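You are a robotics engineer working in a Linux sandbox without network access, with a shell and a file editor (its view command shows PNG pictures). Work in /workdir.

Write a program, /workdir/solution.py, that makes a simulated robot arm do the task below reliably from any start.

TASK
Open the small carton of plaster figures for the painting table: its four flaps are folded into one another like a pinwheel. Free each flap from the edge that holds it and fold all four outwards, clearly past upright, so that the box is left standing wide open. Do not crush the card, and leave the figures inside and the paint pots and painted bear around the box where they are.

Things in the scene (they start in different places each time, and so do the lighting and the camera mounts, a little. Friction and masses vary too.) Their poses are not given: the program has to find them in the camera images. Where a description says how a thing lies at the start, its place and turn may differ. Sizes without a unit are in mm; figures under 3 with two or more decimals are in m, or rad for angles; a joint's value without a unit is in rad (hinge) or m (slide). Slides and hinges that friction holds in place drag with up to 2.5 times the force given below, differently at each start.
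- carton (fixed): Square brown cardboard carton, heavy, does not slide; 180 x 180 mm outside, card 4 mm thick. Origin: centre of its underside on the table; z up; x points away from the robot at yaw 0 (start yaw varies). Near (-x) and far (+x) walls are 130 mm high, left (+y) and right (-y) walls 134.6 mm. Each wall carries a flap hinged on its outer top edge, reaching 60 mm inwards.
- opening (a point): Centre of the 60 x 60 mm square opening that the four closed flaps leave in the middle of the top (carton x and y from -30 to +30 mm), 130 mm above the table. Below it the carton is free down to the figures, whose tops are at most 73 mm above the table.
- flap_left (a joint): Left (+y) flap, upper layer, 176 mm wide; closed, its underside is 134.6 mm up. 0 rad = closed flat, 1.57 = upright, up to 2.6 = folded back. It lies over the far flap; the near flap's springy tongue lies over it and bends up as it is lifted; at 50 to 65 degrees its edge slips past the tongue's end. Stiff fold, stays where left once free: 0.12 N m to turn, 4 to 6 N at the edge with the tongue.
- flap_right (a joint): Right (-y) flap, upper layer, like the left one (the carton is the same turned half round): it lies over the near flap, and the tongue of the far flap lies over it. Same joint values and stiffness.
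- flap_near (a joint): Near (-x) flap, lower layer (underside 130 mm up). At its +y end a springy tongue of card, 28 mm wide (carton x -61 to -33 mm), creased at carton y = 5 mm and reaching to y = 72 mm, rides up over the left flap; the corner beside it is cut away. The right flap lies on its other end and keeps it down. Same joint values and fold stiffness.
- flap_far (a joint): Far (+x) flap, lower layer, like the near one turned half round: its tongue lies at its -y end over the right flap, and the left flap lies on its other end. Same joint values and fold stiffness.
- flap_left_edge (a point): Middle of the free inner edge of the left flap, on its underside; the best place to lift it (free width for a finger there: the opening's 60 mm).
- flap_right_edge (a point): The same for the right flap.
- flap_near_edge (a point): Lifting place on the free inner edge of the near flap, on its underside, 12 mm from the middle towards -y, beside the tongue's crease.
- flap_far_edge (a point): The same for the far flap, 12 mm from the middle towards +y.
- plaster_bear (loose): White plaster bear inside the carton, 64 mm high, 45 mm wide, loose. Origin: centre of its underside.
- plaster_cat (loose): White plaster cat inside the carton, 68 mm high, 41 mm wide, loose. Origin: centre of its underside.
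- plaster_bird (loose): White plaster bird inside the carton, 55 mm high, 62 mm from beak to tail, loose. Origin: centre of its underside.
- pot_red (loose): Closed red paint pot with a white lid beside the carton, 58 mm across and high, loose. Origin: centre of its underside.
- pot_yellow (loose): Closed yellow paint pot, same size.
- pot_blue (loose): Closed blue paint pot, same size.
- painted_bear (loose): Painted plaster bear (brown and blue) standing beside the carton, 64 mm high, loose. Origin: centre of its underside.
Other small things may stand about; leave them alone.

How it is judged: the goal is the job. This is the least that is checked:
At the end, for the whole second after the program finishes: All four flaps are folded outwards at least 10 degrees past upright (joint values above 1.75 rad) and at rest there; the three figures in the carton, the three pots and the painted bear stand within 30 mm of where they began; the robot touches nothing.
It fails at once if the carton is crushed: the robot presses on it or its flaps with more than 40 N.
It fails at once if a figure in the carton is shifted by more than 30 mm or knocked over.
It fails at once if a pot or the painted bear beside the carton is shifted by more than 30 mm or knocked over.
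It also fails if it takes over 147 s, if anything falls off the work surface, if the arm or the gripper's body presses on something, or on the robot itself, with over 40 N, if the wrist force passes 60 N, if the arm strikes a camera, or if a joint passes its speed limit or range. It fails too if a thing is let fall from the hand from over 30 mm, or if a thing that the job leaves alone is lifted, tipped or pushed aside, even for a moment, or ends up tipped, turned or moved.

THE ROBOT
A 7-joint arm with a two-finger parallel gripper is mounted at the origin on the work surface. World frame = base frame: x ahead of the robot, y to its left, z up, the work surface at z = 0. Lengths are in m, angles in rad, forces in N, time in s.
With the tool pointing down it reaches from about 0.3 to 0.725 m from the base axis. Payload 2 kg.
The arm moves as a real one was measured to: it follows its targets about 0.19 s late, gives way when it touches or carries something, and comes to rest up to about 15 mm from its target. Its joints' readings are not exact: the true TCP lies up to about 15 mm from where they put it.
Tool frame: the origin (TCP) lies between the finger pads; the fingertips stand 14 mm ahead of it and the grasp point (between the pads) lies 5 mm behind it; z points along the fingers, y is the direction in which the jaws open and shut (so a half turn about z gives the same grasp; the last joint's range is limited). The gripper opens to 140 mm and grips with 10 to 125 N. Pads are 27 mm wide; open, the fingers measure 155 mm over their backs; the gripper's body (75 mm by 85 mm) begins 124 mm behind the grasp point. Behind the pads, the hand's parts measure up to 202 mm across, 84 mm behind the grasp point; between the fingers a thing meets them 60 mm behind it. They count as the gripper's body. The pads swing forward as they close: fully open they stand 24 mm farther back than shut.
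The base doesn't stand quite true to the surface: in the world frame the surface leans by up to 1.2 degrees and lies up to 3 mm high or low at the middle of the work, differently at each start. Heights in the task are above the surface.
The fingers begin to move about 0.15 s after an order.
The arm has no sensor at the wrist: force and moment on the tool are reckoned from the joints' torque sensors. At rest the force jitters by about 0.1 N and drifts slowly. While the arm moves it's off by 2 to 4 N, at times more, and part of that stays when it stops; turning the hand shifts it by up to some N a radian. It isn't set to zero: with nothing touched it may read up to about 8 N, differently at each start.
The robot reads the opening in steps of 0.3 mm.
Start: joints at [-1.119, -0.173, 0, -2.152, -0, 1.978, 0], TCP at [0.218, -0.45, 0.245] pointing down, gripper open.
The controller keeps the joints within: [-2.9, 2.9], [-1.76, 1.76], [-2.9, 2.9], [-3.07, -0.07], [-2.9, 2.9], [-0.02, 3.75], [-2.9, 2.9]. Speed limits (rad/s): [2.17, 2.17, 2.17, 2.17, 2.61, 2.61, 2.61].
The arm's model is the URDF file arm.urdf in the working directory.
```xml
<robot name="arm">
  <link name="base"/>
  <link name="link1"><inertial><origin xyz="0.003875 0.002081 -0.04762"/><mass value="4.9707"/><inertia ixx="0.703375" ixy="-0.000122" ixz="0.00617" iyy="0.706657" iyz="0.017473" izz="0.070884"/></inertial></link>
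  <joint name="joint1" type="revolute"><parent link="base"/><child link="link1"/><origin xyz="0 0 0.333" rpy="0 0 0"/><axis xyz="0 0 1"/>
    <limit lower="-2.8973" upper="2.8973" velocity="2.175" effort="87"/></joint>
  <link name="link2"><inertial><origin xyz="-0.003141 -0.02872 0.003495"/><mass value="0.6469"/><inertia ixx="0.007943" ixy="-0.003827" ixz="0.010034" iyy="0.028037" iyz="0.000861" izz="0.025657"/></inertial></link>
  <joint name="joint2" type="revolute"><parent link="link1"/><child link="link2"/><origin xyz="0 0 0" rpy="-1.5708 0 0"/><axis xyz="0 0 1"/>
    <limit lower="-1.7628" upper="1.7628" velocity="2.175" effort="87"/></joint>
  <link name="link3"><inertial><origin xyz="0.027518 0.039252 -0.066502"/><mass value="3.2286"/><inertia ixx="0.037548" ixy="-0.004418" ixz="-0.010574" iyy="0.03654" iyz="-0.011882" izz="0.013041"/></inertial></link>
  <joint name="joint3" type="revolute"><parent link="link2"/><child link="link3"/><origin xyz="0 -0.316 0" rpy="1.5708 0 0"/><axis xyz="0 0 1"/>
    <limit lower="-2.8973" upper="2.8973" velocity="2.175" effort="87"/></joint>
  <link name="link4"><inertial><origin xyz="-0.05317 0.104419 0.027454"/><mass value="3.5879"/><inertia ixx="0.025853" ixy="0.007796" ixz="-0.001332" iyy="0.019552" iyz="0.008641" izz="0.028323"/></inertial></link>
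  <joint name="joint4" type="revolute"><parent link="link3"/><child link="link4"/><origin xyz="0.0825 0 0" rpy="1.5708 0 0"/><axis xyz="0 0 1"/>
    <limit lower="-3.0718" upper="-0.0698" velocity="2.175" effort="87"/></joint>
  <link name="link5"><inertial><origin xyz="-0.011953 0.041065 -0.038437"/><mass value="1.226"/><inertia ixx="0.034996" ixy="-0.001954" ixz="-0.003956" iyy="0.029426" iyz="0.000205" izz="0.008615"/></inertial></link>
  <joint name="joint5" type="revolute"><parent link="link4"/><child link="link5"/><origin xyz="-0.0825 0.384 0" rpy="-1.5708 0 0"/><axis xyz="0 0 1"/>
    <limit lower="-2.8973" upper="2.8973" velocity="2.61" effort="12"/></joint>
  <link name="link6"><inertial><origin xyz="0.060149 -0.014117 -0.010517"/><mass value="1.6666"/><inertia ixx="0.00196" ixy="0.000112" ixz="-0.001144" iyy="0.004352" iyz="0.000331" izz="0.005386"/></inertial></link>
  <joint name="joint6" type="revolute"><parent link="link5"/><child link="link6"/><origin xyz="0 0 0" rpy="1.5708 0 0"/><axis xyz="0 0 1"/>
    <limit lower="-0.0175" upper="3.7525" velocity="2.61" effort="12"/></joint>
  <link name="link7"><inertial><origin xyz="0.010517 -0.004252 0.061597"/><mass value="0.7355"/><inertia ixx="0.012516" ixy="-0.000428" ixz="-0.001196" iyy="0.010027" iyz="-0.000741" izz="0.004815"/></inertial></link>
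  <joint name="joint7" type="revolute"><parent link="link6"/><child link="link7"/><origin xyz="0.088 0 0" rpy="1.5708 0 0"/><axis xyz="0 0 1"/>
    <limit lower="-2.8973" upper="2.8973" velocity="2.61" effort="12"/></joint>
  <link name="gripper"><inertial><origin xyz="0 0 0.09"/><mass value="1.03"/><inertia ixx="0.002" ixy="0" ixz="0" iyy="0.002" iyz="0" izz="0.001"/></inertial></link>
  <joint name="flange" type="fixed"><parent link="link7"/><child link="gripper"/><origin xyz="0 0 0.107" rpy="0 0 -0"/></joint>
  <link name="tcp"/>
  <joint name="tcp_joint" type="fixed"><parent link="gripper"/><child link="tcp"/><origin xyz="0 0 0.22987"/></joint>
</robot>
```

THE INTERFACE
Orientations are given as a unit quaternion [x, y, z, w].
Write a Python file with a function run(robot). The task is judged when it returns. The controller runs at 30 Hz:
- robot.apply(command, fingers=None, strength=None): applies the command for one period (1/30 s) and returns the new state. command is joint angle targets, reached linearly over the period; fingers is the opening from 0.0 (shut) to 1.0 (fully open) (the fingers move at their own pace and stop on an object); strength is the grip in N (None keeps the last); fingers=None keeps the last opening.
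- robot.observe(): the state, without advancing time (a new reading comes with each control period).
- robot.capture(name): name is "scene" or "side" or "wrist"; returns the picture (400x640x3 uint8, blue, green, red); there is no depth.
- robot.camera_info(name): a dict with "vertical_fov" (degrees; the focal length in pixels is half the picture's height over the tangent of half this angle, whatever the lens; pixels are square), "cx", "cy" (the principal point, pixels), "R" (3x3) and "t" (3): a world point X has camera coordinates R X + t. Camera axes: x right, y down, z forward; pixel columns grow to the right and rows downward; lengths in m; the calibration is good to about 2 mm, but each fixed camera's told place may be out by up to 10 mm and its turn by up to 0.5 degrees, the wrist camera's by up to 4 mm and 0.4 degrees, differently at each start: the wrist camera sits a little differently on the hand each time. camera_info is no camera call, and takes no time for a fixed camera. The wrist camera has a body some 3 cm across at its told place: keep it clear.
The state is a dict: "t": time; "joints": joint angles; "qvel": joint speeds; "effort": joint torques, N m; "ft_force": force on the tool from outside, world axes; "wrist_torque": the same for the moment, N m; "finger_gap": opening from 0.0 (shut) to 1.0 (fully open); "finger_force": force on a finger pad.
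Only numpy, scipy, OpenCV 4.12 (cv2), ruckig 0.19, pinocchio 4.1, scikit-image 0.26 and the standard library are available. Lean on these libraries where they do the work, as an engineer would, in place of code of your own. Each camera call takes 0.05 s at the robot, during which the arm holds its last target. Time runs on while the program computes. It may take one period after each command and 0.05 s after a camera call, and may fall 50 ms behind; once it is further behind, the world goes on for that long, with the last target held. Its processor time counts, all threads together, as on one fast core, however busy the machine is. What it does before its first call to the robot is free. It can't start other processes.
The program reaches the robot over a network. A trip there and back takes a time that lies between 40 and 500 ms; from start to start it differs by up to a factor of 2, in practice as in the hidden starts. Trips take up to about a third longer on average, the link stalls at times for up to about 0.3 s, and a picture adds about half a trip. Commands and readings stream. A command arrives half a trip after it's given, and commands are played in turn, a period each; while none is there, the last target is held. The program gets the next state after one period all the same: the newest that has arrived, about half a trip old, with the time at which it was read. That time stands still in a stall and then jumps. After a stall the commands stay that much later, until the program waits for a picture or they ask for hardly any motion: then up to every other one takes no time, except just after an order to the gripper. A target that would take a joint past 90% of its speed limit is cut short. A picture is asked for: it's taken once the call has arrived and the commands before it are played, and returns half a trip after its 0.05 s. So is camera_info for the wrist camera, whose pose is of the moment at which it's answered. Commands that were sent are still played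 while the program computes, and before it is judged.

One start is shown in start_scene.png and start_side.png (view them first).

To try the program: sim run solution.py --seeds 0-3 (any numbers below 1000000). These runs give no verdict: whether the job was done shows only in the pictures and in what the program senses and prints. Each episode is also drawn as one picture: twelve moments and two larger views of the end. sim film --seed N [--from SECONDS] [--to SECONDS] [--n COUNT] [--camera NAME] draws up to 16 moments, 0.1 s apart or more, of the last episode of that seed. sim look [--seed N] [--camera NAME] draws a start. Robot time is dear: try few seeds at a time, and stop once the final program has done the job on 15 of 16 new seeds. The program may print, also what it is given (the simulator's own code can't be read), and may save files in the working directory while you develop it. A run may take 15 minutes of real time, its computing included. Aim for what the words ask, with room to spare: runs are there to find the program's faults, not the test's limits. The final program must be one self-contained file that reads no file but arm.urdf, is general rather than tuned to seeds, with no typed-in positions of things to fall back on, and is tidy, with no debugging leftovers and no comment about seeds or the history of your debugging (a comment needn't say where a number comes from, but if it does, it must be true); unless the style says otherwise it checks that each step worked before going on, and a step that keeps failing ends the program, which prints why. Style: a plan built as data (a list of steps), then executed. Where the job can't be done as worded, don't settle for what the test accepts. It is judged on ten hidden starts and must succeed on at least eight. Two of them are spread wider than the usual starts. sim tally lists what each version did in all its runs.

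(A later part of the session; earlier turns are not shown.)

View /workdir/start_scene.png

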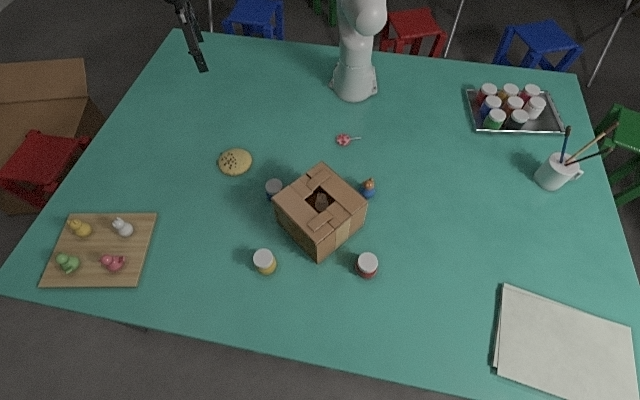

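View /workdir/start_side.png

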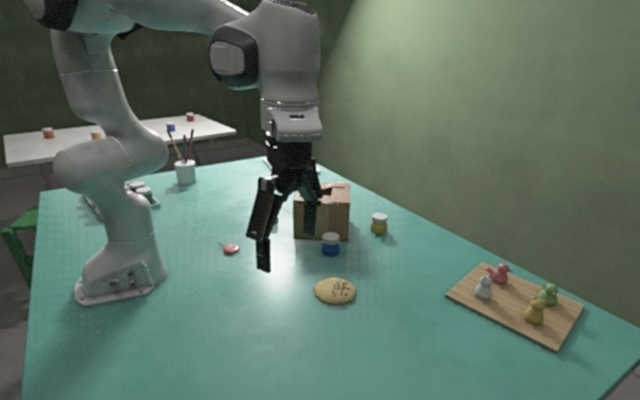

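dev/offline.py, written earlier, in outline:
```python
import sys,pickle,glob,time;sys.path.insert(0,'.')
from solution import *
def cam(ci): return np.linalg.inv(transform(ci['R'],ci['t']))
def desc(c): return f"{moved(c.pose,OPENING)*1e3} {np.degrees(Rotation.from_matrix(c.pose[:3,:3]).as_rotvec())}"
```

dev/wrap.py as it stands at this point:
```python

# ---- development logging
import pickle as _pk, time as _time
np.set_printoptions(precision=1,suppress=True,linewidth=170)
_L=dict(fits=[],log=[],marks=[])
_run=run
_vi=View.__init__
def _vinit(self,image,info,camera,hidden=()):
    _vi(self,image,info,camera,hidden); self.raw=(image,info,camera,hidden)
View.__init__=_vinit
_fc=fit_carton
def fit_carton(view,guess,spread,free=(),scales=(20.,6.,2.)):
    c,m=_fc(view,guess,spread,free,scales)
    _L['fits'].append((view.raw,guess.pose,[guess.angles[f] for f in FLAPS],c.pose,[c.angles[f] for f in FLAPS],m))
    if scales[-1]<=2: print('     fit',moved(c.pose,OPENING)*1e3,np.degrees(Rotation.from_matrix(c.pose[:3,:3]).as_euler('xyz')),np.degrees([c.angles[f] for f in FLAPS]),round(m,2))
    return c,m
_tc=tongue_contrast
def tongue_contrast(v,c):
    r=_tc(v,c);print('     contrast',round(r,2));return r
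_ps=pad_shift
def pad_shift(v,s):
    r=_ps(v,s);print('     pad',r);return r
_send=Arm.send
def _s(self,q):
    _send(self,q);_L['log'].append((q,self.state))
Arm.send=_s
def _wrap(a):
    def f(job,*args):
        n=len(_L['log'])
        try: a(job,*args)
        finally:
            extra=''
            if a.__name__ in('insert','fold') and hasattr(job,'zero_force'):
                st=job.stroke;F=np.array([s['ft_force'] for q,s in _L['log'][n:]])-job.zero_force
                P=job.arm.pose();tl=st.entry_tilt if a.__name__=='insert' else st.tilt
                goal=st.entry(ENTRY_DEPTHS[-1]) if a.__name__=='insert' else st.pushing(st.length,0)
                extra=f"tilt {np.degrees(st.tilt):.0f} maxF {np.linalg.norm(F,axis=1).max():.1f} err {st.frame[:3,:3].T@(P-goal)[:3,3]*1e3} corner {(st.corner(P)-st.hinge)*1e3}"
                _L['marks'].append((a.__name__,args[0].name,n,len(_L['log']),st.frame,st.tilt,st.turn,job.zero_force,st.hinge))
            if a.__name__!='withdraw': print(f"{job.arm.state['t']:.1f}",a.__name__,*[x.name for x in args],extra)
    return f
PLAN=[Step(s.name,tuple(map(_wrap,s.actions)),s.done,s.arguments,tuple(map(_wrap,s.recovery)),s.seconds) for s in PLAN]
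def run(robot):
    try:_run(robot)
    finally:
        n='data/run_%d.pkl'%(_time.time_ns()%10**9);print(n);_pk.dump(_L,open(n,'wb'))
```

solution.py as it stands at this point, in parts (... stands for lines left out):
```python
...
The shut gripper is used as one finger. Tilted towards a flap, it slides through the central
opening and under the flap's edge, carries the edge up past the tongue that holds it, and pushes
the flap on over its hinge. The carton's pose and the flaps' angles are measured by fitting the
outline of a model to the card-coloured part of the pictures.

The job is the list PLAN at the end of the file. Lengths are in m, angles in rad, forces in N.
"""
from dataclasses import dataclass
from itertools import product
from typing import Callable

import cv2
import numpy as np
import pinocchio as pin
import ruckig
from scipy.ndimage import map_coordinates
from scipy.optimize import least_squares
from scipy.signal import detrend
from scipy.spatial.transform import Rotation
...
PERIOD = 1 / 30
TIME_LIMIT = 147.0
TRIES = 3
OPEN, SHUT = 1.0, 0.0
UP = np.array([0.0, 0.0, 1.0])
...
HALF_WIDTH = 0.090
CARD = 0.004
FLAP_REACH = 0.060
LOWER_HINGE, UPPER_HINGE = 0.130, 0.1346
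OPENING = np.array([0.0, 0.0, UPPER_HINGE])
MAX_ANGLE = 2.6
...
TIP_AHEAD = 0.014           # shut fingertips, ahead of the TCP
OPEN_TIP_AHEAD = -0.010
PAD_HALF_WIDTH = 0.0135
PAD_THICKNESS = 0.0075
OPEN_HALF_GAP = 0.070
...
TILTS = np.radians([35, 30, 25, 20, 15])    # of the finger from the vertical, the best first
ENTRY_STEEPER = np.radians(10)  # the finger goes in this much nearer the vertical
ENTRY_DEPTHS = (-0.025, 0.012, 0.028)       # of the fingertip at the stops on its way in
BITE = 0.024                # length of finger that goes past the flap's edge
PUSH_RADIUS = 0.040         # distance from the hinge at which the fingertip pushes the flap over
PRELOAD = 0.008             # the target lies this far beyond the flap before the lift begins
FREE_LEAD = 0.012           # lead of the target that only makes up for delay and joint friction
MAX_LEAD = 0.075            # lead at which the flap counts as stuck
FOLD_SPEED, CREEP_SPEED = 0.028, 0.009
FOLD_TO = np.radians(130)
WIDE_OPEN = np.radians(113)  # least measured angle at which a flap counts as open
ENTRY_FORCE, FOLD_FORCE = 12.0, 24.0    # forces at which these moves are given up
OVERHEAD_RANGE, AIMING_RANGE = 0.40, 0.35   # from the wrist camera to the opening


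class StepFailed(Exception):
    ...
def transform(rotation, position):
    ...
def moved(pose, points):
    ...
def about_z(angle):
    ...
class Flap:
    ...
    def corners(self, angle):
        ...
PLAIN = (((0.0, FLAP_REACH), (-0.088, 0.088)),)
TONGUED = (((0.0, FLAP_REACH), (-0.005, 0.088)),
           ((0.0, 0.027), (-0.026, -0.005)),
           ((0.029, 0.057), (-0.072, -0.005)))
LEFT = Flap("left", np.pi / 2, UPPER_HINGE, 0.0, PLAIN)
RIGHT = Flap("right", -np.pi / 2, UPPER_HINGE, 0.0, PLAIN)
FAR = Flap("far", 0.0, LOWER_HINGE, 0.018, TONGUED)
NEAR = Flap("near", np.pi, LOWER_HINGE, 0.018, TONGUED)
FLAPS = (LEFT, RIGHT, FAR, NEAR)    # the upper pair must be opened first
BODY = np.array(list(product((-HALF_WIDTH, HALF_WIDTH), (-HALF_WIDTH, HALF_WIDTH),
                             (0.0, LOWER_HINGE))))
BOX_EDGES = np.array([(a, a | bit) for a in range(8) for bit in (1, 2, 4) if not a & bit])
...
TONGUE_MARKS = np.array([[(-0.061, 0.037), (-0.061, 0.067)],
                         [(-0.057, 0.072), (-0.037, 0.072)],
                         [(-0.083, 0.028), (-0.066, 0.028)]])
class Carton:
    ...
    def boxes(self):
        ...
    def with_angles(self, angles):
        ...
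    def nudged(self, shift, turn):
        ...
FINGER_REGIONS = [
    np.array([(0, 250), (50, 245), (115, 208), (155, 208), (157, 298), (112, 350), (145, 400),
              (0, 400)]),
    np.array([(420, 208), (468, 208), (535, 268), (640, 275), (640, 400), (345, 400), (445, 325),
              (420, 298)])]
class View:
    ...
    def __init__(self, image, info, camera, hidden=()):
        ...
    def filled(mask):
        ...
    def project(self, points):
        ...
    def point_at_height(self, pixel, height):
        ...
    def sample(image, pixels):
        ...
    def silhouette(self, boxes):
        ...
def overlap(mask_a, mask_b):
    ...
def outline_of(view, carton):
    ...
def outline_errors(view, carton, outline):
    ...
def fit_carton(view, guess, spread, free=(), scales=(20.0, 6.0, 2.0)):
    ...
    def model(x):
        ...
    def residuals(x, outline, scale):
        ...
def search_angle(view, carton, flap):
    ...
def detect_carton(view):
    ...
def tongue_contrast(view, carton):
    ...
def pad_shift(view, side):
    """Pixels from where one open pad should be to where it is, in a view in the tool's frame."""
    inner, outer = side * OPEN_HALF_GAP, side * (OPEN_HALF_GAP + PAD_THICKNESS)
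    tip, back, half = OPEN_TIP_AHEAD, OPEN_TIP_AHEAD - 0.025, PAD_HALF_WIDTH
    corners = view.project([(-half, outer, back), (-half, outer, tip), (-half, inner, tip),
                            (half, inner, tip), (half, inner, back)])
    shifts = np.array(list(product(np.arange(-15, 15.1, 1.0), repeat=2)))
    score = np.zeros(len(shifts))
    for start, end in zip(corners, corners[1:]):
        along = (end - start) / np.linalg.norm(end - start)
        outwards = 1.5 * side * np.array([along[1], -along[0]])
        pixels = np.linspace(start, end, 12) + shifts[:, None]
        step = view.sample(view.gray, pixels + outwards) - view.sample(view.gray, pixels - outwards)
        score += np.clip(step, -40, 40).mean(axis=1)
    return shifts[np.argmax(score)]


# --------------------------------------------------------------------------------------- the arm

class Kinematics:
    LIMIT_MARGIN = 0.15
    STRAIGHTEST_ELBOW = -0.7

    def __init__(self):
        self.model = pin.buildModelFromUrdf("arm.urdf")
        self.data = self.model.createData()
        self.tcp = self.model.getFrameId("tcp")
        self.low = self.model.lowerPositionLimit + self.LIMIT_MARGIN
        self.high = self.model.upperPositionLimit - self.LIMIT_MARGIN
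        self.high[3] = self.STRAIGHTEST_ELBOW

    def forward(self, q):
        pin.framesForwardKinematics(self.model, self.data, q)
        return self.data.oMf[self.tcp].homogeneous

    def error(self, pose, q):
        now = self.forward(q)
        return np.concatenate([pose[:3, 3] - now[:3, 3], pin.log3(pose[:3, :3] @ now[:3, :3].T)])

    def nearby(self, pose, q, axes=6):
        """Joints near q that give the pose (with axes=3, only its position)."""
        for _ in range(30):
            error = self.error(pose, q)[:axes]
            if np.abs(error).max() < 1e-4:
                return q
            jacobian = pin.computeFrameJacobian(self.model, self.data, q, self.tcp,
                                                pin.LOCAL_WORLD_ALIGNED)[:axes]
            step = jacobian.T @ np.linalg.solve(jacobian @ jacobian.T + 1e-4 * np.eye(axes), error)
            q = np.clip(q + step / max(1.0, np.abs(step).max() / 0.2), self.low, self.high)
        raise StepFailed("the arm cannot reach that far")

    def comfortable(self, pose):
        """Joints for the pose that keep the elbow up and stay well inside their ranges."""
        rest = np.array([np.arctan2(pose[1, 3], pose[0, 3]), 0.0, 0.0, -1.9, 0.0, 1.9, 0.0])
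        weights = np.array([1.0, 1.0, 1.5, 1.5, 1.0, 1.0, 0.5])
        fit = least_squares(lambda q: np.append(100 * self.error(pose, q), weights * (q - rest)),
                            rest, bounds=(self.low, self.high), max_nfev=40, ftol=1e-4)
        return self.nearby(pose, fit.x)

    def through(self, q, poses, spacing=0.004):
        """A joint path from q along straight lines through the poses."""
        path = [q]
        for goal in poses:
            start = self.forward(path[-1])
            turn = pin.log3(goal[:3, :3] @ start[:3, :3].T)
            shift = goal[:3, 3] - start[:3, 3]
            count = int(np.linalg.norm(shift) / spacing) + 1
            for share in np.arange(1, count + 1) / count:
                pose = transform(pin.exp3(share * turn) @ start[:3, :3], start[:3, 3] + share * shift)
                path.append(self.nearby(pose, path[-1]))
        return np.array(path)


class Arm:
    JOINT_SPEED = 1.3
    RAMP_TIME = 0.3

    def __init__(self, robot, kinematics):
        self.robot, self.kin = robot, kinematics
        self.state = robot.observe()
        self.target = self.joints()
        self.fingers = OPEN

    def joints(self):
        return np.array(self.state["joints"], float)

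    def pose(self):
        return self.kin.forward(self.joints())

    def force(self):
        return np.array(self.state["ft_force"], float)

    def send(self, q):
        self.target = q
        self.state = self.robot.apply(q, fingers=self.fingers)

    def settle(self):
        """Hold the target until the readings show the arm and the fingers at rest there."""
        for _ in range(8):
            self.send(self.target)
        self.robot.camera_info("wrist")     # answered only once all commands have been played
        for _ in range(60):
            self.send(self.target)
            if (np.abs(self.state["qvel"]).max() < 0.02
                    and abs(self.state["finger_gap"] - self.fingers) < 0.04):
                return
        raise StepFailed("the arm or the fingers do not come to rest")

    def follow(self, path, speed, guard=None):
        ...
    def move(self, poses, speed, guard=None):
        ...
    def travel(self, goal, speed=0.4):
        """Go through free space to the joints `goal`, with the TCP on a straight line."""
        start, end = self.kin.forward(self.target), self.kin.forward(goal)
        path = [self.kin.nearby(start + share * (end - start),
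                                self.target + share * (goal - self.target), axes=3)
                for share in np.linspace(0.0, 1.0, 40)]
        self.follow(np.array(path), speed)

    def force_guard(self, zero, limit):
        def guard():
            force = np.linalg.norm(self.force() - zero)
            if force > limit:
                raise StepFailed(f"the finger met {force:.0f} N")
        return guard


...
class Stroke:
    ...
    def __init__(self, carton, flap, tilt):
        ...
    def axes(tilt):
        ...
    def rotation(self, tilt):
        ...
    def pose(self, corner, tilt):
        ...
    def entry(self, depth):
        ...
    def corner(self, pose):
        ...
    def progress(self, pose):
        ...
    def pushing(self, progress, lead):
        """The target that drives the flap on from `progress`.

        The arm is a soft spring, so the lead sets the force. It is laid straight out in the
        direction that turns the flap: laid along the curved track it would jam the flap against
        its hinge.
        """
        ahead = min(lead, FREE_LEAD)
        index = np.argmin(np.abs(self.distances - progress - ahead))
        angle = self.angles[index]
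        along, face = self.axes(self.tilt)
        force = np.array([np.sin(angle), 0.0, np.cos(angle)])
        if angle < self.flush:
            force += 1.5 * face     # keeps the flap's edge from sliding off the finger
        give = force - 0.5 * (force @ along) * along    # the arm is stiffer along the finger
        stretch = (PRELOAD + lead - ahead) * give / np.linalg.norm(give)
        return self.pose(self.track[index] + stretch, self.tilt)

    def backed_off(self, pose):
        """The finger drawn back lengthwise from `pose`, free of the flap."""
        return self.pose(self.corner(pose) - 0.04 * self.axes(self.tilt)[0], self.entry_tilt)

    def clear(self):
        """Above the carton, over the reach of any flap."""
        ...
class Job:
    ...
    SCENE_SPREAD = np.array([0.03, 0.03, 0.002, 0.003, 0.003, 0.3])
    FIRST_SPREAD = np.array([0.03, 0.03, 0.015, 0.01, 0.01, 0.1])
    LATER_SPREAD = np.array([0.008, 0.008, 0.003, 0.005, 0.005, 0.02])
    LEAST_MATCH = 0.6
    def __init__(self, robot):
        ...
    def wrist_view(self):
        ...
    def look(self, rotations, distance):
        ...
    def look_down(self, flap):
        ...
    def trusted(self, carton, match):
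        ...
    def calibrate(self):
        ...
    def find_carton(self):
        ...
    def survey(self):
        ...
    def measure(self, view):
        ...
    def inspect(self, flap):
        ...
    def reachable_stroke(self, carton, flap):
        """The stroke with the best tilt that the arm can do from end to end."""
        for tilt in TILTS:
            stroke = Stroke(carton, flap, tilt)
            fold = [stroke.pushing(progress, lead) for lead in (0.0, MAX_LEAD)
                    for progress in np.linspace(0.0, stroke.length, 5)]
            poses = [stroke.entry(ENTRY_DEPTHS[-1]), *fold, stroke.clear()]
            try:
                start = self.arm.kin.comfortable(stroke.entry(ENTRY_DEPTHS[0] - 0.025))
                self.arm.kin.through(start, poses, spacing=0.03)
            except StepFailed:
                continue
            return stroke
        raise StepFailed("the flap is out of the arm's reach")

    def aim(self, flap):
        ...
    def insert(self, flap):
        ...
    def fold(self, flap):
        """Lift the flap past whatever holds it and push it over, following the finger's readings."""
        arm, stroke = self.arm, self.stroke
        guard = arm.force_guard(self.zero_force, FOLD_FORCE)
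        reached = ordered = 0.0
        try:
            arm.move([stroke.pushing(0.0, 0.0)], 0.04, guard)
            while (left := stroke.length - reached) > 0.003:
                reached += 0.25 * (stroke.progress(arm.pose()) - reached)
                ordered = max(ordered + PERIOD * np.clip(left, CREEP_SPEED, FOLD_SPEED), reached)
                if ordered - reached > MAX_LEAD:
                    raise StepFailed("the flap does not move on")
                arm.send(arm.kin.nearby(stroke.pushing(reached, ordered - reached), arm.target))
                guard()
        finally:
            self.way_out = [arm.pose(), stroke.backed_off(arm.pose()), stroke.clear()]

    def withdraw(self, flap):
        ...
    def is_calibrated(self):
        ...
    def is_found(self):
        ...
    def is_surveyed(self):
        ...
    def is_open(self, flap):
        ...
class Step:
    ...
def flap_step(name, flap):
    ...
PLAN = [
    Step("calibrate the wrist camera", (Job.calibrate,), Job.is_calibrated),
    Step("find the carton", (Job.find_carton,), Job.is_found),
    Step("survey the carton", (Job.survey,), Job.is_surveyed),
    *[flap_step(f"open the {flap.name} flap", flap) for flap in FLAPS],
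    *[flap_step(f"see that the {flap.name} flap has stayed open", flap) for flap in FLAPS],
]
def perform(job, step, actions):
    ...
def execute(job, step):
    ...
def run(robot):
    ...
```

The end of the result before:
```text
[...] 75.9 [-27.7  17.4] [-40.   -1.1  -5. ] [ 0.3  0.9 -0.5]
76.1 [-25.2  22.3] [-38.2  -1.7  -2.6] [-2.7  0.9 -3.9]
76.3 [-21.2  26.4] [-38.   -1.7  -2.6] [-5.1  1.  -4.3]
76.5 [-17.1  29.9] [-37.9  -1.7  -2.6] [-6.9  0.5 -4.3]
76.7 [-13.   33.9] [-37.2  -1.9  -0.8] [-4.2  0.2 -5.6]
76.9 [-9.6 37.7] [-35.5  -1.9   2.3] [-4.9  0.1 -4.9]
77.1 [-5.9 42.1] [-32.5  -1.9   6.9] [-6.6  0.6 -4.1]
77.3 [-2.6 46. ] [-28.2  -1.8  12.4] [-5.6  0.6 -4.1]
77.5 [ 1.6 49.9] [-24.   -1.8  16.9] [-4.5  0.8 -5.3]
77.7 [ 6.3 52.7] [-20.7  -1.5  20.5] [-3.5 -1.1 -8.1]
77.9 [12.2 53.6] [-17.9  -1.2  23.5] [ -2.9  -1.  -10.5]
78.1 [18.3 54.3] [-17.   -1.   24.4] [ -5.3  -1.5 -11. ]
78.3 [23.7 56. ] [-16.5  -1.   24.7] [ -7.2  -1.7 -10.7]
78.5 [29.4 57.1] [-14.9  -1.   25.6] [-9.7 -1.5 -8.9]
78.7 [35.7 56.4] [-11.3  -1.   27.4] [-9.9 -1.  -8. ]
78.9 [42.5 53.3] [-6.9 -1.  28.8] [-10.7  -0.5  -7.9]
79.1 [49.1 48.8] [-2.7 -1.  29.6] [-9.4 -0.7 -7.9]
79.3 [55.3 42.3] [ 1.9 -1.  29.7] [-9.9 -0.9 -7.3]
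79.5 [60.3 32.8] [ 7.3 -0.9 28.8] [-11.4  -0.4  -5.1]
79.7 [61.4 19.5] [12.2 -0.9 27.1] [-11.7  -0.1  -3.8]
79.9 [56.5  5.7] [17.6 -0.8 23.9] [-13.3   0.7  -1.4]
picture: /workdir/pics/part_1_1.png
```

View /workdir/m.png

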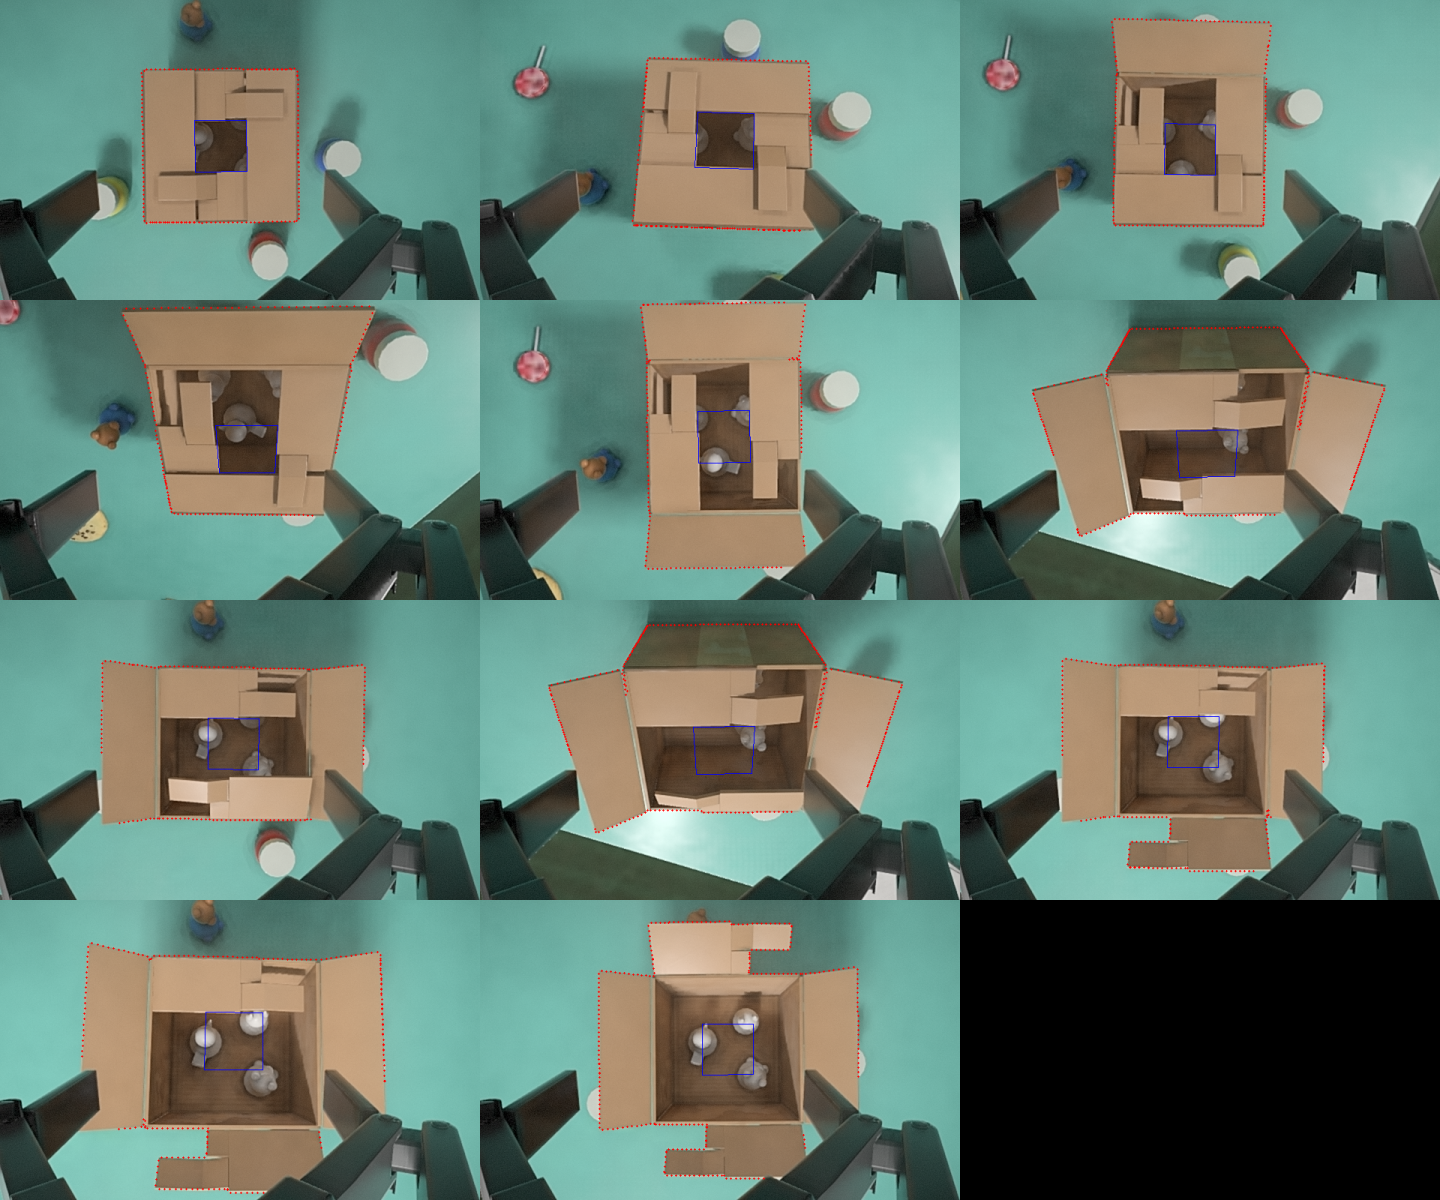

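```bash
cd /workdir; cat > dev/ident.py <<'E'
import sys;sys.path.insert(0,'dev')
from offline import *
np.set_printoptions(precision=2,suppress=True,linewidth=170)
M,D=kin.model,kin.data;fl=M.getFrameId('gripper')
for f in sys.argv[1:]:
  L=pickle.load(open(f,'rb'));log=L['log']
  Qc=np.array([q for q,s in log]);Q=np.array([s['joints'] for q,s in log]);V=np.array([s['qvel'] for q,s in log]);E=np.array([s['effort'] for q,s in log])
  idx=np.concatenate([np.arange(m[2]+15,m[3]) for m in L['marks'] if m[0]=='fold'])
  for d in (3,5,7,9,11):
    A=[];b=[]
    for i in idx:
        q=Q[i];dq=Qc[i-d]-q
        J=pin.computeFrameJacobian(M,D,q,fl,pin.LOCAL_WORLD_ALIGNED);tau=E[i]-pin.computeGeneralizedGravity(M,D,q)
        for j in range(7):
            if abs(V[i,j])<.01: continue
            r=np.zeros(7+2+7+7+1);r[j]=dq[j];r[7]=(J[:3].T@J[:3]@dq)[j];r[8]=(J[3:].T@J[3:]@dq)[j];r[9+j]=-np.sign(V[i,j]);r[16+j]=1;r[23]=-(J[:3].T@J[:3]@V[i])[j]
            A.append(r);b.append(tau[j])
    A=np.array(A);b=np.array(b);x=np.linalg.lstsq(A,b,rcond=None)[0]
    print(d,'rms %.3f'%np.std(A@x-b),x[:7],x[7:9],x[9:16],x[23:])
  if '161' in f:
    m=[m for m in L['marks'] if m[0]=='fold'][2]
    for q,s in log[m[3]-3:m[3]+60:3]:
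        c=lambda q:(moved(np.linalg.inv(m[4])@kin.forward(np.array(q)),(m[6]*.0135,0,.014))-m[8])*1e3
        print(round(s['t'],1),c(q),c(s['joints']),m[4][:3,:3].T@(s['ft_force']-m[7]))
E
python3 dev/ident.py data/run_*.pkl
```

View /workdir/pics/part_1_1.png

```text
3 rms 1.604 [-74.57   8.81 -14.26  10.9    1.46  14.8   -0.39] [251.12   3.17] [-2.86 -1.03 -2.41  0.35 -0.75  0.37 -0.51] [6.02]
5 rms 1.538 [-89.41  12.45 -15.97  10.97   1.83  17.01  -0.44] [290.19   2.31] [-3.03 -0.79 -2.17  0.42 -0.73  0.39 -0.52] [19.49]
7 rms 1.466 [-104.94   17.01  -18.42   11.06    2.35   19.89   -0.5 ] [333.6    1.17] [-3.16 -0.51 -1.92  0.49 -0.69  0.42 -0.53] [32.13]
9 rms 1.392 [-121.72   22.61  -19.32   11.22    3.12   23.75   -0.58] [380.05  -0.3 ] [-3.25 -0.21 -1.63  0.55 -0.65  0.47 -0.54] [42.57]
11 rms 1.320 [-140.44   29.46  -14.94   11.53    4.3    28.9    -0.71] [427.7   -2.08] [-3.31  0.12 -1.24  0.6  -0.59  0.52 -0.55] [49.01]
58.5 [ 5.26 -0.   43.03] [-49.97   0.81 -15.86] [-19.74   3.86  -6.19]
58.6 [ 6.47 -0.   44.16] [-49.88   0.84 -15.22] [-20.53   3.33  -6.35]
58.7 [ 5.41  0.02 43.04] [-49.77   0.87 -14.27] [-21.54   2.93  -6.36]
58.8 [ 1.69  0.07 39.1 ] [-49.62   0.89 -13.05] [-22.61   2.58  -6.73]
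58.9 [-4.8   0.17 32.24] [-49.43   0.91 -11.66] [-23.72   2.68  -6.33]
59.0 [-13.03   0.29  23.53] [-49.11   0.94  -9.61] [-25.45   3.09  -6.18]
59.1 [-21.4    0.41  14.68] [-48.65   0.96  -7.17] [-27.71   2.42  -5.48]
59.2 [-29.77   0.54   5.83] [-48.03   0.97  -4.34] [-28.78   2.79  -3.53]
59.3 [-38.14   0.66  -3.02] [-46.94   0.84  -0.58] [-23.44   2.13  -4.87]
59.4 [-46.52   0.78 -11.87] [-44.74   0.6    4.07] [-22.9    3.08   0.25]
59.5 [-53.05   0.85 -10.89] [-43.65   0.43   6.56] [-18.25   2.3    0.04]
59.6 [-58.97   0.86  -2.44] [-43.62   0.43   6.61] [-17.37   2.13  -0.45]
59.7 [-65.61   0.86   7.04] [-43.83   0.52   6.11] [-11.12   0.67  -0.86]
59.8 [-72.32   0.85  16.58] [-44.05   0.53   4.57] [-1.12 -0.24 -2.85]
59.9 [-68.99   0.72  27.7 ] [-44.18   1.29   1.42] [ 0.49 -0.89 -2.07]
60.0 [-64.78   0.61  38.93] [-45.67   1.72  -3.9 ] [ 0.29 -0.17 -1.74]
60.1 [-60.57   0.51  50.17] [-49.19   2.43 -10.38] [-1.91  0.1  -3.75]
60.2 [-56.36   0.4   61.4 ] [-51.27   0.53 -11.21] [-1.48  0.13 -3.39]
60.3 [-52.15   0.3   72.64] [-54.85  -0.68  -7.83] [-0.12 -0.42 -5.32]
60.4 [-47.93   0.2   83.88] [-60.49  -0.48  -0.42] [-1.29 -0.03 -4.78]
60.5 [-44.06   0.1   94.24] [-63.31  -0.97  11.66] [-2.85 -1.17 -5.13]
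3 rms 1.375 [108.35 -35.36 157.79  27.37   0.9  -34.1   -1.56] [253.68  36.29] [ 1.42 -1.58  1.79  0.3   0.57 -1.76 -0.41] [-11.88]
5 rms 1.359 [106.63 -35.81 144.25  26.98   1.93 -36.56  -1.63] [276.92  37.94] [ 1.25 -1.54  1.4   0.19  0.62 -1.8  -0.4 ] [-0.47]
7 rms 1.343 [106.43 -35.19 125.54  25.91   3.41 -39.01  -1.67] [304.1   39.99] [ 1.07 -1.48  0.96  0.04  0.67 -1.83 -0.38] [11.86]
9 rms 1.326 [108.76 -33.18 102.34  24.01   5.55 -41.3   -1.62] [334.83  42.51] [ 0.92 -1.36  0.5  -0.15  0.73 -1.83 -0.35] [23.74]
11 rms 1.310 [113.48 -29.77  77.    21.38   8.69 -43.22  -1.33] [366.37  45.72] [ 0.76 -1.21  0.07 -0.37  0.8  -1.8  -0.31] [31.98]
3 rms 1.389 [193.49 -29.39 210.89  21.63  -0.69 -30.99  -1.39] [145.34  40.37] [ 2.05 -1.57  1.33 -0.53  0.44 -1.28 -0.42] [-25.85]
5 rms 1.369 [195.11 -30.63 201.89  21.78   0.21 -32.42  -1.47] [171.85  41.46] [ 2.01 -1.53  1.09 -0.55  0.49 -1.26 -0.41] [-15.35]
7 rms 1.345 [196.72 -31.48 189.    21.91   1.5  -33.89  -1.5 ] [202.72  43.05] [ 1.96 -1.46  0.82 -0.56  0.54 -1.22 -0.4 ] [-4.67]
9 rms 1.318 [200.66 -31.72 172.97  21.96   3.36 -35.39  -1.43] [237.21  45.25] [ 1.92 -1.35  0.53 -0.57  0.6  -1.17 -0.38] [5.25]
11 rms 1.289 [208.41 -31.22 155.65  21.91   6.1  -36.86  -1.08] [272.49  48.23] [ 1.89 -1.22  0.25 -0.59  0.68 -1.1  -0.33] [12.47]
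```

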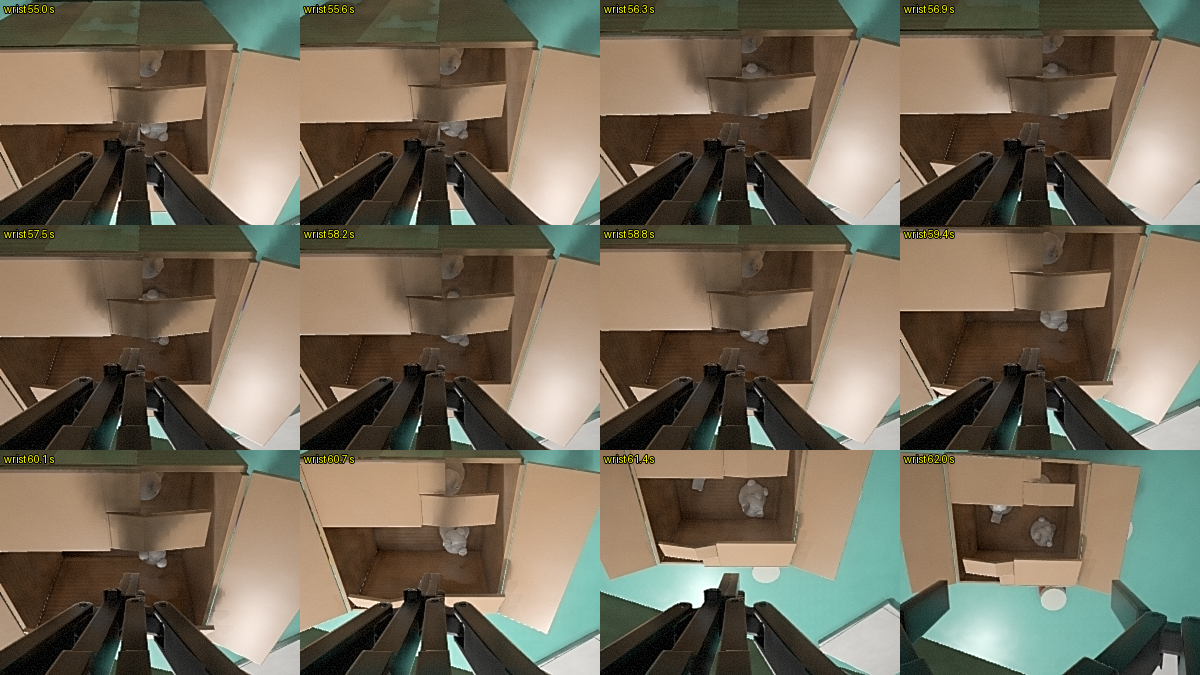

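```bash
cd /workdir; cat > dev/ident.py <<'E'
import sys;sys.path.insert(0,'dev')
from offline import *
np.set_printoptions(precision=2,suppress=True,linewidth=170)
M,D=kin.model,kin.data;fl=M.getFrameId('gripper')
runs=[]
for f in sys.argv[1:]:
  L=pickle.load(open(f,'rb'));log=L['log']
  Qc=np.array([q for q,s in log]);Q=np.array([s['joints'] for q,s in log]);V=np.array([s['qvel'] for q,s in log]);E=np.array([s['effort'] for q,s in log])
  e=[np.mean((Qc[30-d:len(Q)-d]-Q[30:])**2) for d in range(30)];d=int(np.argmin(e));print(f,'delay',d)
  runs.append((L,Qc,Q,V,E,d))
for dd in (0,3,6):
    A=[];b=[]
    for L,Qc,Q,V,E,d in runs:
      for m in L['marks']:
       if m[0]!='fold':continue
       i0=m[2]
       for i in range(m[2]+d,m[3]):
        q=Q[i];dq=Qc[i-d+dd]-q
        J=pin.computeFrameJacobian(M,D,q,fl,pin.LOCAL_WORLD_ALIGNED).copy()
        Jt=pin.computeFrameJacobian(M,D,q,kin.tcp,pin.LOCAL_WORLD_ALIGNED).copy()
        tau=-Jt[:3].T@(np.array(L['log'][i][1]['ft_force'])-m[7])
        for j in range(7):
            if abs(V[i,j])<.01: continue
            r=np.zeros(7+2+7+1);r[j]=dq[j];r[7]=(J[:3].T@J[:3]@dq)[j];r[8]=(J[3:].T@J[3:]@dq)[j];r[9+j]=-np.sign(V[i,j]);r[16]=-(J[:3].T@J[:3]@V[i])[j]
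            A.append(r);b.append(tau[j])
    A=np.array(A);b=np.array(b);x=np.linalg.lstsq(A,b,rcond=None)[0]
    print(dd,'rms %.3f of %.3f'%(np.std(A@x-b),np.std(b)),x[:7],x[7:9],x[9:16],x[16:])
# cartesian check of candidate models in slow phases
for name,Kq,kx,kr in (('droid',[40,30,50,25,35,25,10],750,15),('droid400',[40,30,50,25,35,25,10],400,15)):
  print(name)
  for L,Qc,Q,V,E,d in runs:
    for m in [m for m in L['marks'] if m[0]=='fold'][:3]:
        i=m[2]+int(3.0*30);q=Q[i];dq=Qc[i-d+3]-q
        J=pin.computeFrameJacobian(M,D,q,fl,pin.LOCAL_WORLD_ALIGNED).copy();Jt=pin.computeFrameJacobian(M,D,q,kin.tcp,pin.LOCAL_WORLD_ALIGNED).copy()
        K=np.diag(Kq)+J.T@np.diag([kx]*3+[kr]*3)@J
        R=m[4][:3,:3];C=R.T@Jt[:3]@np.linalg.solve(K,Jt[:3].T)@R
        dx=R.T@Jt[:3]@dq
        print('  ',m[1],'dx',dx*1e3,'pred',np.linalg.solve(C,dx),'meas',-R.T@(np.array(L['log'][i][1]['ft_force'])-m[7]),'C uu uz zz',C[[0,0,2],[0,2,2]]*1e3)
E
python3 dev/ident.py data/run_*.pkl
```

```text
data/run_161485636.pkl delay 21
data/run_262539351.pkl delay 20
data/run_964392158.pkl delay 21
0 rms 0.723 of 2.438 [  1.48 -10.08  33.09  19.16  10.32  13.61   4.24] [464.14  22.78] [0.39 0.53 0.57 0.77 0.55 0.36 0.24] [-20.84]
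3 rms 0.636 of 2.438 [ 4.39 -5.06 28.94 13.51 23.37 15.95  5.58] [462.06  22.52] [0.5  0.68 0.68 0.71 1.17 0.53 0.35] [14.6]
6 rms 0.675 of 2.438 [ 3.27 -5.24 27.77 10.65  8.82 13.11  0.64] [450.61  20.86] [0.55 0.67 0.79 0.7  0.94 0.57 0.14] [43.2]
droid
   left dx [23.98 -5.16 25.73] pred [ 7.58 -1.46 16.39] meas [ 2.7  -6.01  8.48] C uu uz zz [2.2  0.46 1.34]
   right dx [30.96  0.41 31.67] pred [12.36 -0.29 16.81] meas [11.    4.94  6.65] C uu uz zz [1.79 0.52 1.51]
   far dx [31.61 -1.39 33.9 ] pred [15.64  0.8  13.13] meas [14.98 -3.04  4.18] C uu uz zz [1.38 0.77 1.69]
   left dx [21.97 -2.49 36.37] pred [ 5.66  1.2  21.58] meas [ 3.94 -0.1  11.9 ] C uu uz zz [1.62 0.57 1.55]
   left dx [1.66 3.88 8.16] pred [-1.89  2.78  6.28] meas [-3.22  0.07  2.06] C uu uz zz [1.6  0.58 1.62]
   left dx [ 3.78  3.85 10.87] pred [-1.11  2.84  7.69] meas [-2.    0.43  2.45] C uu uz zz [1.6  0.58 1.62]
   left dx [27.49 -2.25 32.97] pred [10.75 -0.14 17.23] meas [ 7.27 -0.62  8.67] C uu uz zz [1.63 0.58 1.55]
   left dx [1.13 3.99 7.48] pred [-2.14  2.83  5.98] meas [-0.49  0.51  4.14] C uu uz zz [1.61 0.58 1.62]
   right dx [26.77  6.12 26.71] pred [ 8.66  2.   17.49] meas [7.34 5.35 8.91] C uu uz zz [2.23 0.44 1.29]
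droid400
   left dx [23.98 -5.16 25.73] pred [ 6.28 -0.65 11.06] meas [ 2.7  -6.01  8.48] C uu uz zz [3.12 0.41 2.07]
   right dx [30.96  0.41 31.67] pred [ 8.54 -0.78 10.97] meas [11.    4.94  6.65] C uu uz zz [2.69 0.69 2.4 ]
   far dx [31.61 -1.39 33.9 ] pred [10.13  0.15  7.49] meas [14.98 -3.04  4.18] C uu uz zz [2.14 1.33 2.74]
   left dx [21.97 -2.49 36.37] pred [ 3.85  1.68 13.91] meas [ 3.94 -0.1  11.9 ] C uu uz zz [2.43 0.84 2.47]
   left dx [1.66 3.88 8.16] pred [-1.38  2.36  4.25] meas [-3.22  0.07  2.06] C uu uz zz [2.41 0.83 2.59]
   left dx [ 3.78  3.85 10.87] pred [-0.86  2.44  5.16] meas [-2.    0.43  2.45] C uu uz zz [2.4  0.84 2.58]
   left dx [27.49 -2.25 32.97] pred [ 7.26  0.54 11.08] meas [ 7.27 -0.62  8.67] C uu uz zz [2.46 0.84 2.46]
   left dx [1.13 3.99 7.48] pred [-1.56  2.39  4.07] meas [-0.49  0.51  4.14] C uu uz zz [2.43 0.84 2.58]
   right dx [26.77  6.12 26.71] pred [ 7.23  1.05 11.9 ] meas [7.34 5.35 8.91] C uu uz zz [3.1  0.37 1.99]
```

```bash
cd /workdir; python3 - <<'E'
s=open('solution.py').read()
def rep(a,b):
    global s
    assert s.count(a)==1,a
    s=s.replace(a,b)
def between(a,b,new):
    global s
    i=s.index(a);j=s.index(b,i);s=s[:i]+new+s[j:]
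rep("MAX_LEAD = 0.075 ","MAX_LEAD = 0.090 ")
rep("FOLD_SPEED, CREEP_SPEED = 0.028, 0.009\n","FOLD_SPEEDS = (0.028, 0.009)    # the fold slows from the first to the second ...\nSLOWING_FORCES = (10.0, 18.0)   # ... as the force rises from the first to the second\n")
rep("FOLD_TO = np.radians(130)","FOLD_TO = np.radians(132)")
between("        force = np.array([np.sin(angle)","    def backed_off",'''        tangent = np.array([np.sin(angle), 0.0, np.cos(angle)])
        normal = face if angle < self.flush else tangent
        force = tangent + 0.15 * normal     # leaning on the flap keeps its edge on the finger
        give = force - 0.5 * (force @ along) * along    # the arm is stiffer along the finger
        stretch = PRELOAD * normal + (lead - ahead) * give / np.linalg.norm(give)
        return self.pose(self.track[index] + stretch, self.tilt)

''')
between("        reached = ordered = 0.0","        finally:",'''        reached = 0.0
        orders = deque([0.0], maxlen=round(arm.delay() / PERIOD) + 1)   # not yet in the readings
        try:
            arm.move([stroke.pushing(0.0, 0.0)], 0.04, guard)
            while reached + orders[-1] - orders[0] < stroke.length:
                reached += 0.25 * (stroke.progress(arm.pose()) - reached)
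                speed = np.interp(guard(), SLOWING_FORCES, FOLD_SPEEDS)
                orders.append(orders[-1] + PERIOD * speed)
                lead = max(orders[-1] - reached, 0.0)
                if lead > MAX_LEAD:
                    raise StepFailed("the flap does not move on")
                arm.send(arm.kin.nearby(stroke.pushing(reached, lead), arm.target))
            arm.settle()
''')
rep('''                raise StepFailed(f"the finger met {force:.0f} N")
''','''                raise StepFailed(f"the finger met {force:.0f} N")
            return force
''')
rep('''    def force_guard(self, zero, limit):
''','''    def force_guard(self, zero, limit):
        """A function that returns the force on the tool, and fails the step above `limit`."""
''')
rep('''        self.robot.camera_info("wrist")     # answered only once all commands have been played
''','''        asked = self.state["t"]
        self.robot.camera_info("wrist")     # answered only once all commands have been played
        self.trips.append(self.robot.observe()["t"] - asked)
''')
rep('''        self.fingers = OPEN

    def joints''','''        self.fingers = OPEN
        self.trips = []     # measured times of the way to the robot and back

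    def joints''')
rep('''    def send(self, q):''','''    def delay(self):
        """The time from a command until the readings show its effect."""
        return np.median(self.trips) + self.LAG

    def send(self, q):''')
rep("    RAMP_TIME = 0.3\n","    RAMP_TIME = 0.3\n    LAG = 0.19\n")
rep("from dataclasses","from collections import deque\nfrom dataclasses")
rep("for lead in (0.0, MAX_LEAD)","for lead in (0.0, 0.8 * MAX_LEAD)")
open('solution.py','w').write(s)
w=open('dev/wrap.py').read()
w=w.replace('extra=f"tilt','extra=f"delay {job.arm.delay():.2f} tilt')
open('dev/wrap.py','w').write(w)
E
cat solution.py dev/wrap.py > dev/try.py; sim run dev/try.py --seeds 0-2
```

```text
seed 0: ran (87.33 s, 0.2 s of it while the program computed)
  peaks (forces smoothed over 0.04 s; joint_speed as a share of its limit): {'wrist_N': 17.47, 'joint_speed': 0.56}
  printed:
         pad [-1. 10.]
         pad [5. 9.]
    0.0 calibrate 
         fit [529.2 -51.9 134. ] [  0.    0.  -38.5] [0. 0. 0. 0.] 0.89
    0.0 find_carton 
         fit [553.4 -66.5 139.7] [ -0.3  -0.3 -39.8] [0. 0. 0. 0.] 1.0
         contrast 3.37
         contrast 0.04
         fit [553.4 -66.4 139.8] [ -0.4  -0.4 -39.8] [0. 0. 0. 0.] 1.0
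    5.3 survey 
         fit [552.8 -67.  137.6] [ -0.2  -0.4 -40. ] [0. 0. 0. 0.] 0.97
    8.8 aim left 
    15.0 insert left delay 0.62 tilt 35 maxF 5.5 err [0.1 0.9 0.1] corner [-65.9   1.  -19.8]
    22.1 fold left delay 0.62 tilt 35 maxF 15.8 err [ 0.3  0.7 -0.1] corner [33.   0.8 23.8]
         fit [557.3 -65.  140.7] [ -0.3  -0.5 -39.6] [146.6   0.    0.    0. ] 0.98
    26.3 inspect left 
         fit [556.9 -62.7 140.2] [ -0.3  -0.7 -39.4] [145.8   0.    0.    0. ] 1.0
    28.8 aim right 
    35.0 insert right delay 0.62 tilt 35 maxF 4.3 err [-0.4 -1.5  1.1] corner [-66.4  -1.7 -18.7]
    42.1 fold right delay 0.62 tilt 35 maxF 12.7 err [-1.2 -5.  -5.3] corner [31.4 -5.3 18.4]
         fit [557.3 -64.9 140.7] [ -0.3  -1.  -39.6] [147.7 146.8   0.    0. ] 0.97
    46.0 inspect right 
         fit [553.7 -54.8 145. ] [  0.1  -0.8 -39.6] [147.1 148.2   0.    0. ] 0.93
    49.4 aim far 
    55.7 insert far delay 0.62 tilt 35 maxF 5.0 err [ 0.6 -0.5  1.4] corner [-65.5  -0.5 -18.6]
    61.9 fold far delay 0.62 tilt 35 maxF 13.7 err [-3.4  0.  -6.1] corner [29.2 -0.2 17.8]
         fit [553.3 -67.2 140.7] [  0.1  -1.1 -40.1] [144.  142.3 142.7   0. ] 1.0
    66.3 inspect far 
         fit [551.5 -66.6 137.1] [  0.2  -1.1 -40. ] [146.9 142.6 144.5   0. ] 0.96
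    68.8 aim near 
    75.1 insert near delay 0.62 tilt 35 maxF 3.1 err [-0.6  1.3 -0.5] corner [-66.5   1.5 -20. ]
    82.0 fold near delay 0.62 tilt 35 maxF 9.6 err [ 2.1  5.6 -1.7] corner [34.7  6.  22.1]
         fit [553.  -67.2 140.8] [  0.2  -1.1 -40.2] [143.8 143.6 143.6 151.8] 0.98
    85.6 inspect near 
    The carton is open. Flap angles in degrees: left 144, right 144, far 144, near 152.
    data/run_462255511.pkl
seed 1: ran (89.98 s, 0.28 s of it while the program computed)
  peaks (forces smoothed over 0.04 s; joint_speed as a share of its limit): {'wrist_N': 17.5, 'joint_speed': 0.56}
  printed:
         pad [-8.  7.]
         pad [-4.  7.]
    0.0 calibrate 
         fit [576.8  37.3 133.1] [ 0.1 -0.  27.2] [0. 0. 0. 0.] 1.0
    0.0 find_carton 
         fit [586.7  27.7 135.8] [ 0.2 -0.1 26.9] [0. 0. 0. 0.] 1.0
         contrast 2.15
         contrast 0.03
         fit [586.7  27.7 135.8] [ 0.2 -0.1 26.9] [0. 0. 0. 0.] 1.0
    6.0 survey 
         fit [582.6  25.7 130.8] [ 0.1 -0.  26.4] [0. 0. 0. 0.] 1.0
    9.0 aim left 
    15.5 insert left delay 0.67 tilt 35 maxF 3.3 err [-0.2  0.1  0.3] corner [-66.2   0.6 -19.5]
    22.1 fold left delay 0.67 tilt 35 maxF 11.6 err [3.4 3.9 0.4] corner [36.1  4.3 24.3]
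         fit [584.9  26.8 135.5] [ 0.   0.1 26.5] [144.2   0.    0.    0. ] 1.0
    25.8 inspect left 
         fit [586.5  36.2 138.7] [ 0.1 -0.1 27.2] [148.5   0.    0.    0. ] 0.92
    28.5 aim right 
    34.9 insert right delay 0.67 tilt 35 maxF 3.3 err [0.4 0.  0.6] corner [-65.7  -0.1 -19.4]
    42.0 fold right delay 0.67 tilt 35 maxF 14.6 err [-1.5  0.7 -2.6] corner [31.1  0.6 21.3]
         fit [585.7  25.9 136.2] [ 0.1  0.2 26.6] [149.  144.2   0.    0. ] 0.98
    46.1 inspect right 
         fit [584.9  28.9 139.2] [-0.   0.2 26.8] [148.6 146.6   0.    0. ] 0.89
    49.6 aim far 
    56.1 insert far delay 0.67 tilt 35 maxF 3.9 err [-3.5  2.1 -0.3] corner [-69.6   2.  -20.3]
    63.6 fold far delay 0.67 tilt 35 maxF 18.4 err [-1.2  1.  -2.8] corner [31.4  1.3 21. ]
         fit [587.1  27.1 137. ] [ 0.1  0.1 26.9] [151.3 141.9 151.1   0. ] 0.96
    68.3 inspect far 
         fit [585.8  28.3 136. ] [ 0.1  0.1 27. ] [152.5 142.1 152.2   0. ] 0.99
    70.9 aim near 
    77.4 insert near delay 0.67 tilt 35 maxF 6.3 err [-0.3 -0.4 -0.5] corner [-66.3  -0.6 -20.1]
    84.3 fold near delay 0.67 tilt 35 maxF 11.1 err [-0.  -3.3 -3.3] corner [32.5 -3.6 20.1]
         fit [587.2  28.3 138.3] [-0.1  0.3 26.5] [140.1 145.7 149.9 147.6] 0.93
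    88.2 inspect near 
    The carton is open. Flap angles in degrees: left 140, right 146, far 150, near 148.
    data/run_162681343.pkl
seed 2: ran (83.34 s, 0.38 s of it while the program computed)
  peaks (forces smoothed over 0.04 s; joint_speed as a share of its limit): {'wrist_N': 17.96, 'joint_speed': 0.56}
  printed:
         pad [0. 8.]
         pad [3. 9.]
    0.0 calibrate 
         fit [598.7  23.1 133.3] [  0.1   0.  -19.7] [0. 0. 0. 0.] 0.97
    0.0 find_carton 
         fit [613.9   0.4 135.4] [ -0.   -0.2 -21.5] [0. 0. 0. 0.] 0.99
         contrast 3.33
         contrast 0.04
         fit [613.9   0.4 135.3] [ -0.   -0.3 -21.5] [0. 0. 0. 0.] 0.99
    5.1 survey 
         fit [611.1  -0.3 133.2] [ -0.1  -0.4 -21.6] [0. 0. 0. 0.] 1.0
    8.2 aim left 
    14.2 insert left delay 0.52 tilt 35 maxF 2.7 err [ 0.2 -0.1  0.4] corner [-65.8   0.  -19.6]
    20.4 fold left delay 0.53 tilt 35 maxF 10.6 err [-1.9 -1.9  0.4] corner [30.8 -1.8 24.5]
         fit [615.4   2.2 137.4] [ -0.   -0.4 -21.3] [148.2   0.    0.    0. ] 0.95
    24.1 inspect left 
         fit [615.    4.1 137. ] [ -0.1  -0.5 -21.2] [147.9   0.    0.    0. ] 0.94
    26.3 aim right 
    32.2 insert right delay 0.52 tilt 35 maxF 5.3 err [-1.  -1.7  0.7] corner [-67.   -2.  -19.2]
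    38.9 fold right delay 0.52 tilt 35 maxF 13.7 err [-3.4 -2.4 -4.5] corner [29.2 -2.8 19.2]
         fit [615.8   2.3 138. ] [ -0.   -0.7 -21.4] [147.1 149.3   0.    0. ] 0.94
    42.6 inspect right 
         fit [614.1   9.7 142.1] [  0.4  -1.1 -21.3] [148.4 151.2   0.    0. ] 0.84
    45.6 aim far 
    51.7 insert far delay 0.52 tilt 35 maxF 3.6 err [-0.1  0.1  1. ] corner [-66.2   0.1 -19.1]
    58.7 fold far delay 0.52 tilt 35 maxF 21.0 err [-6.3 -0.4 -6.9] corner [26.3 -0.6 17.1]
         fit [614.4   0.5 136.1] [  0.3  -1.  -21.8] [144.5 146.4 142.5   0. ] 0.87
    63.1 inspect far 
         fit [613.4   1.  135.8] [  0.4  -1.1 -21.8] [144.9 145.6 143.1   0. ] 0.87
    65.3 aim near 
    71.5 insert near delay 0.52 tilt 35 maxF 4.3 err [-0.6  0.5 -0.8] corner [-66.5   0.7 -20.4]
    78.1 fold near delay 0.52 tilt 35 maxF 10.8 err [ 4.4  6.9 -1.7] corner [37.   7.  22.2]
         fit [613.9   0.6 136.5] [  0.4  -1.1 -21.9] [144.1 146.1 141.9 150.1] 0.88
    81.7 inspect near 
    The carton is open. Flap angles in degrees: left 144, right 146, far 142, near 150.
    data/run_233187366.pkl
seed 0 drawn, picture: /workdir/pics/film_8_0.png
seed 1 drawn, picture: /workdir/pics/film_8_1.png
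seed 2 drawn, picture: /workdir/pics/film_8_2.png
3 run
```

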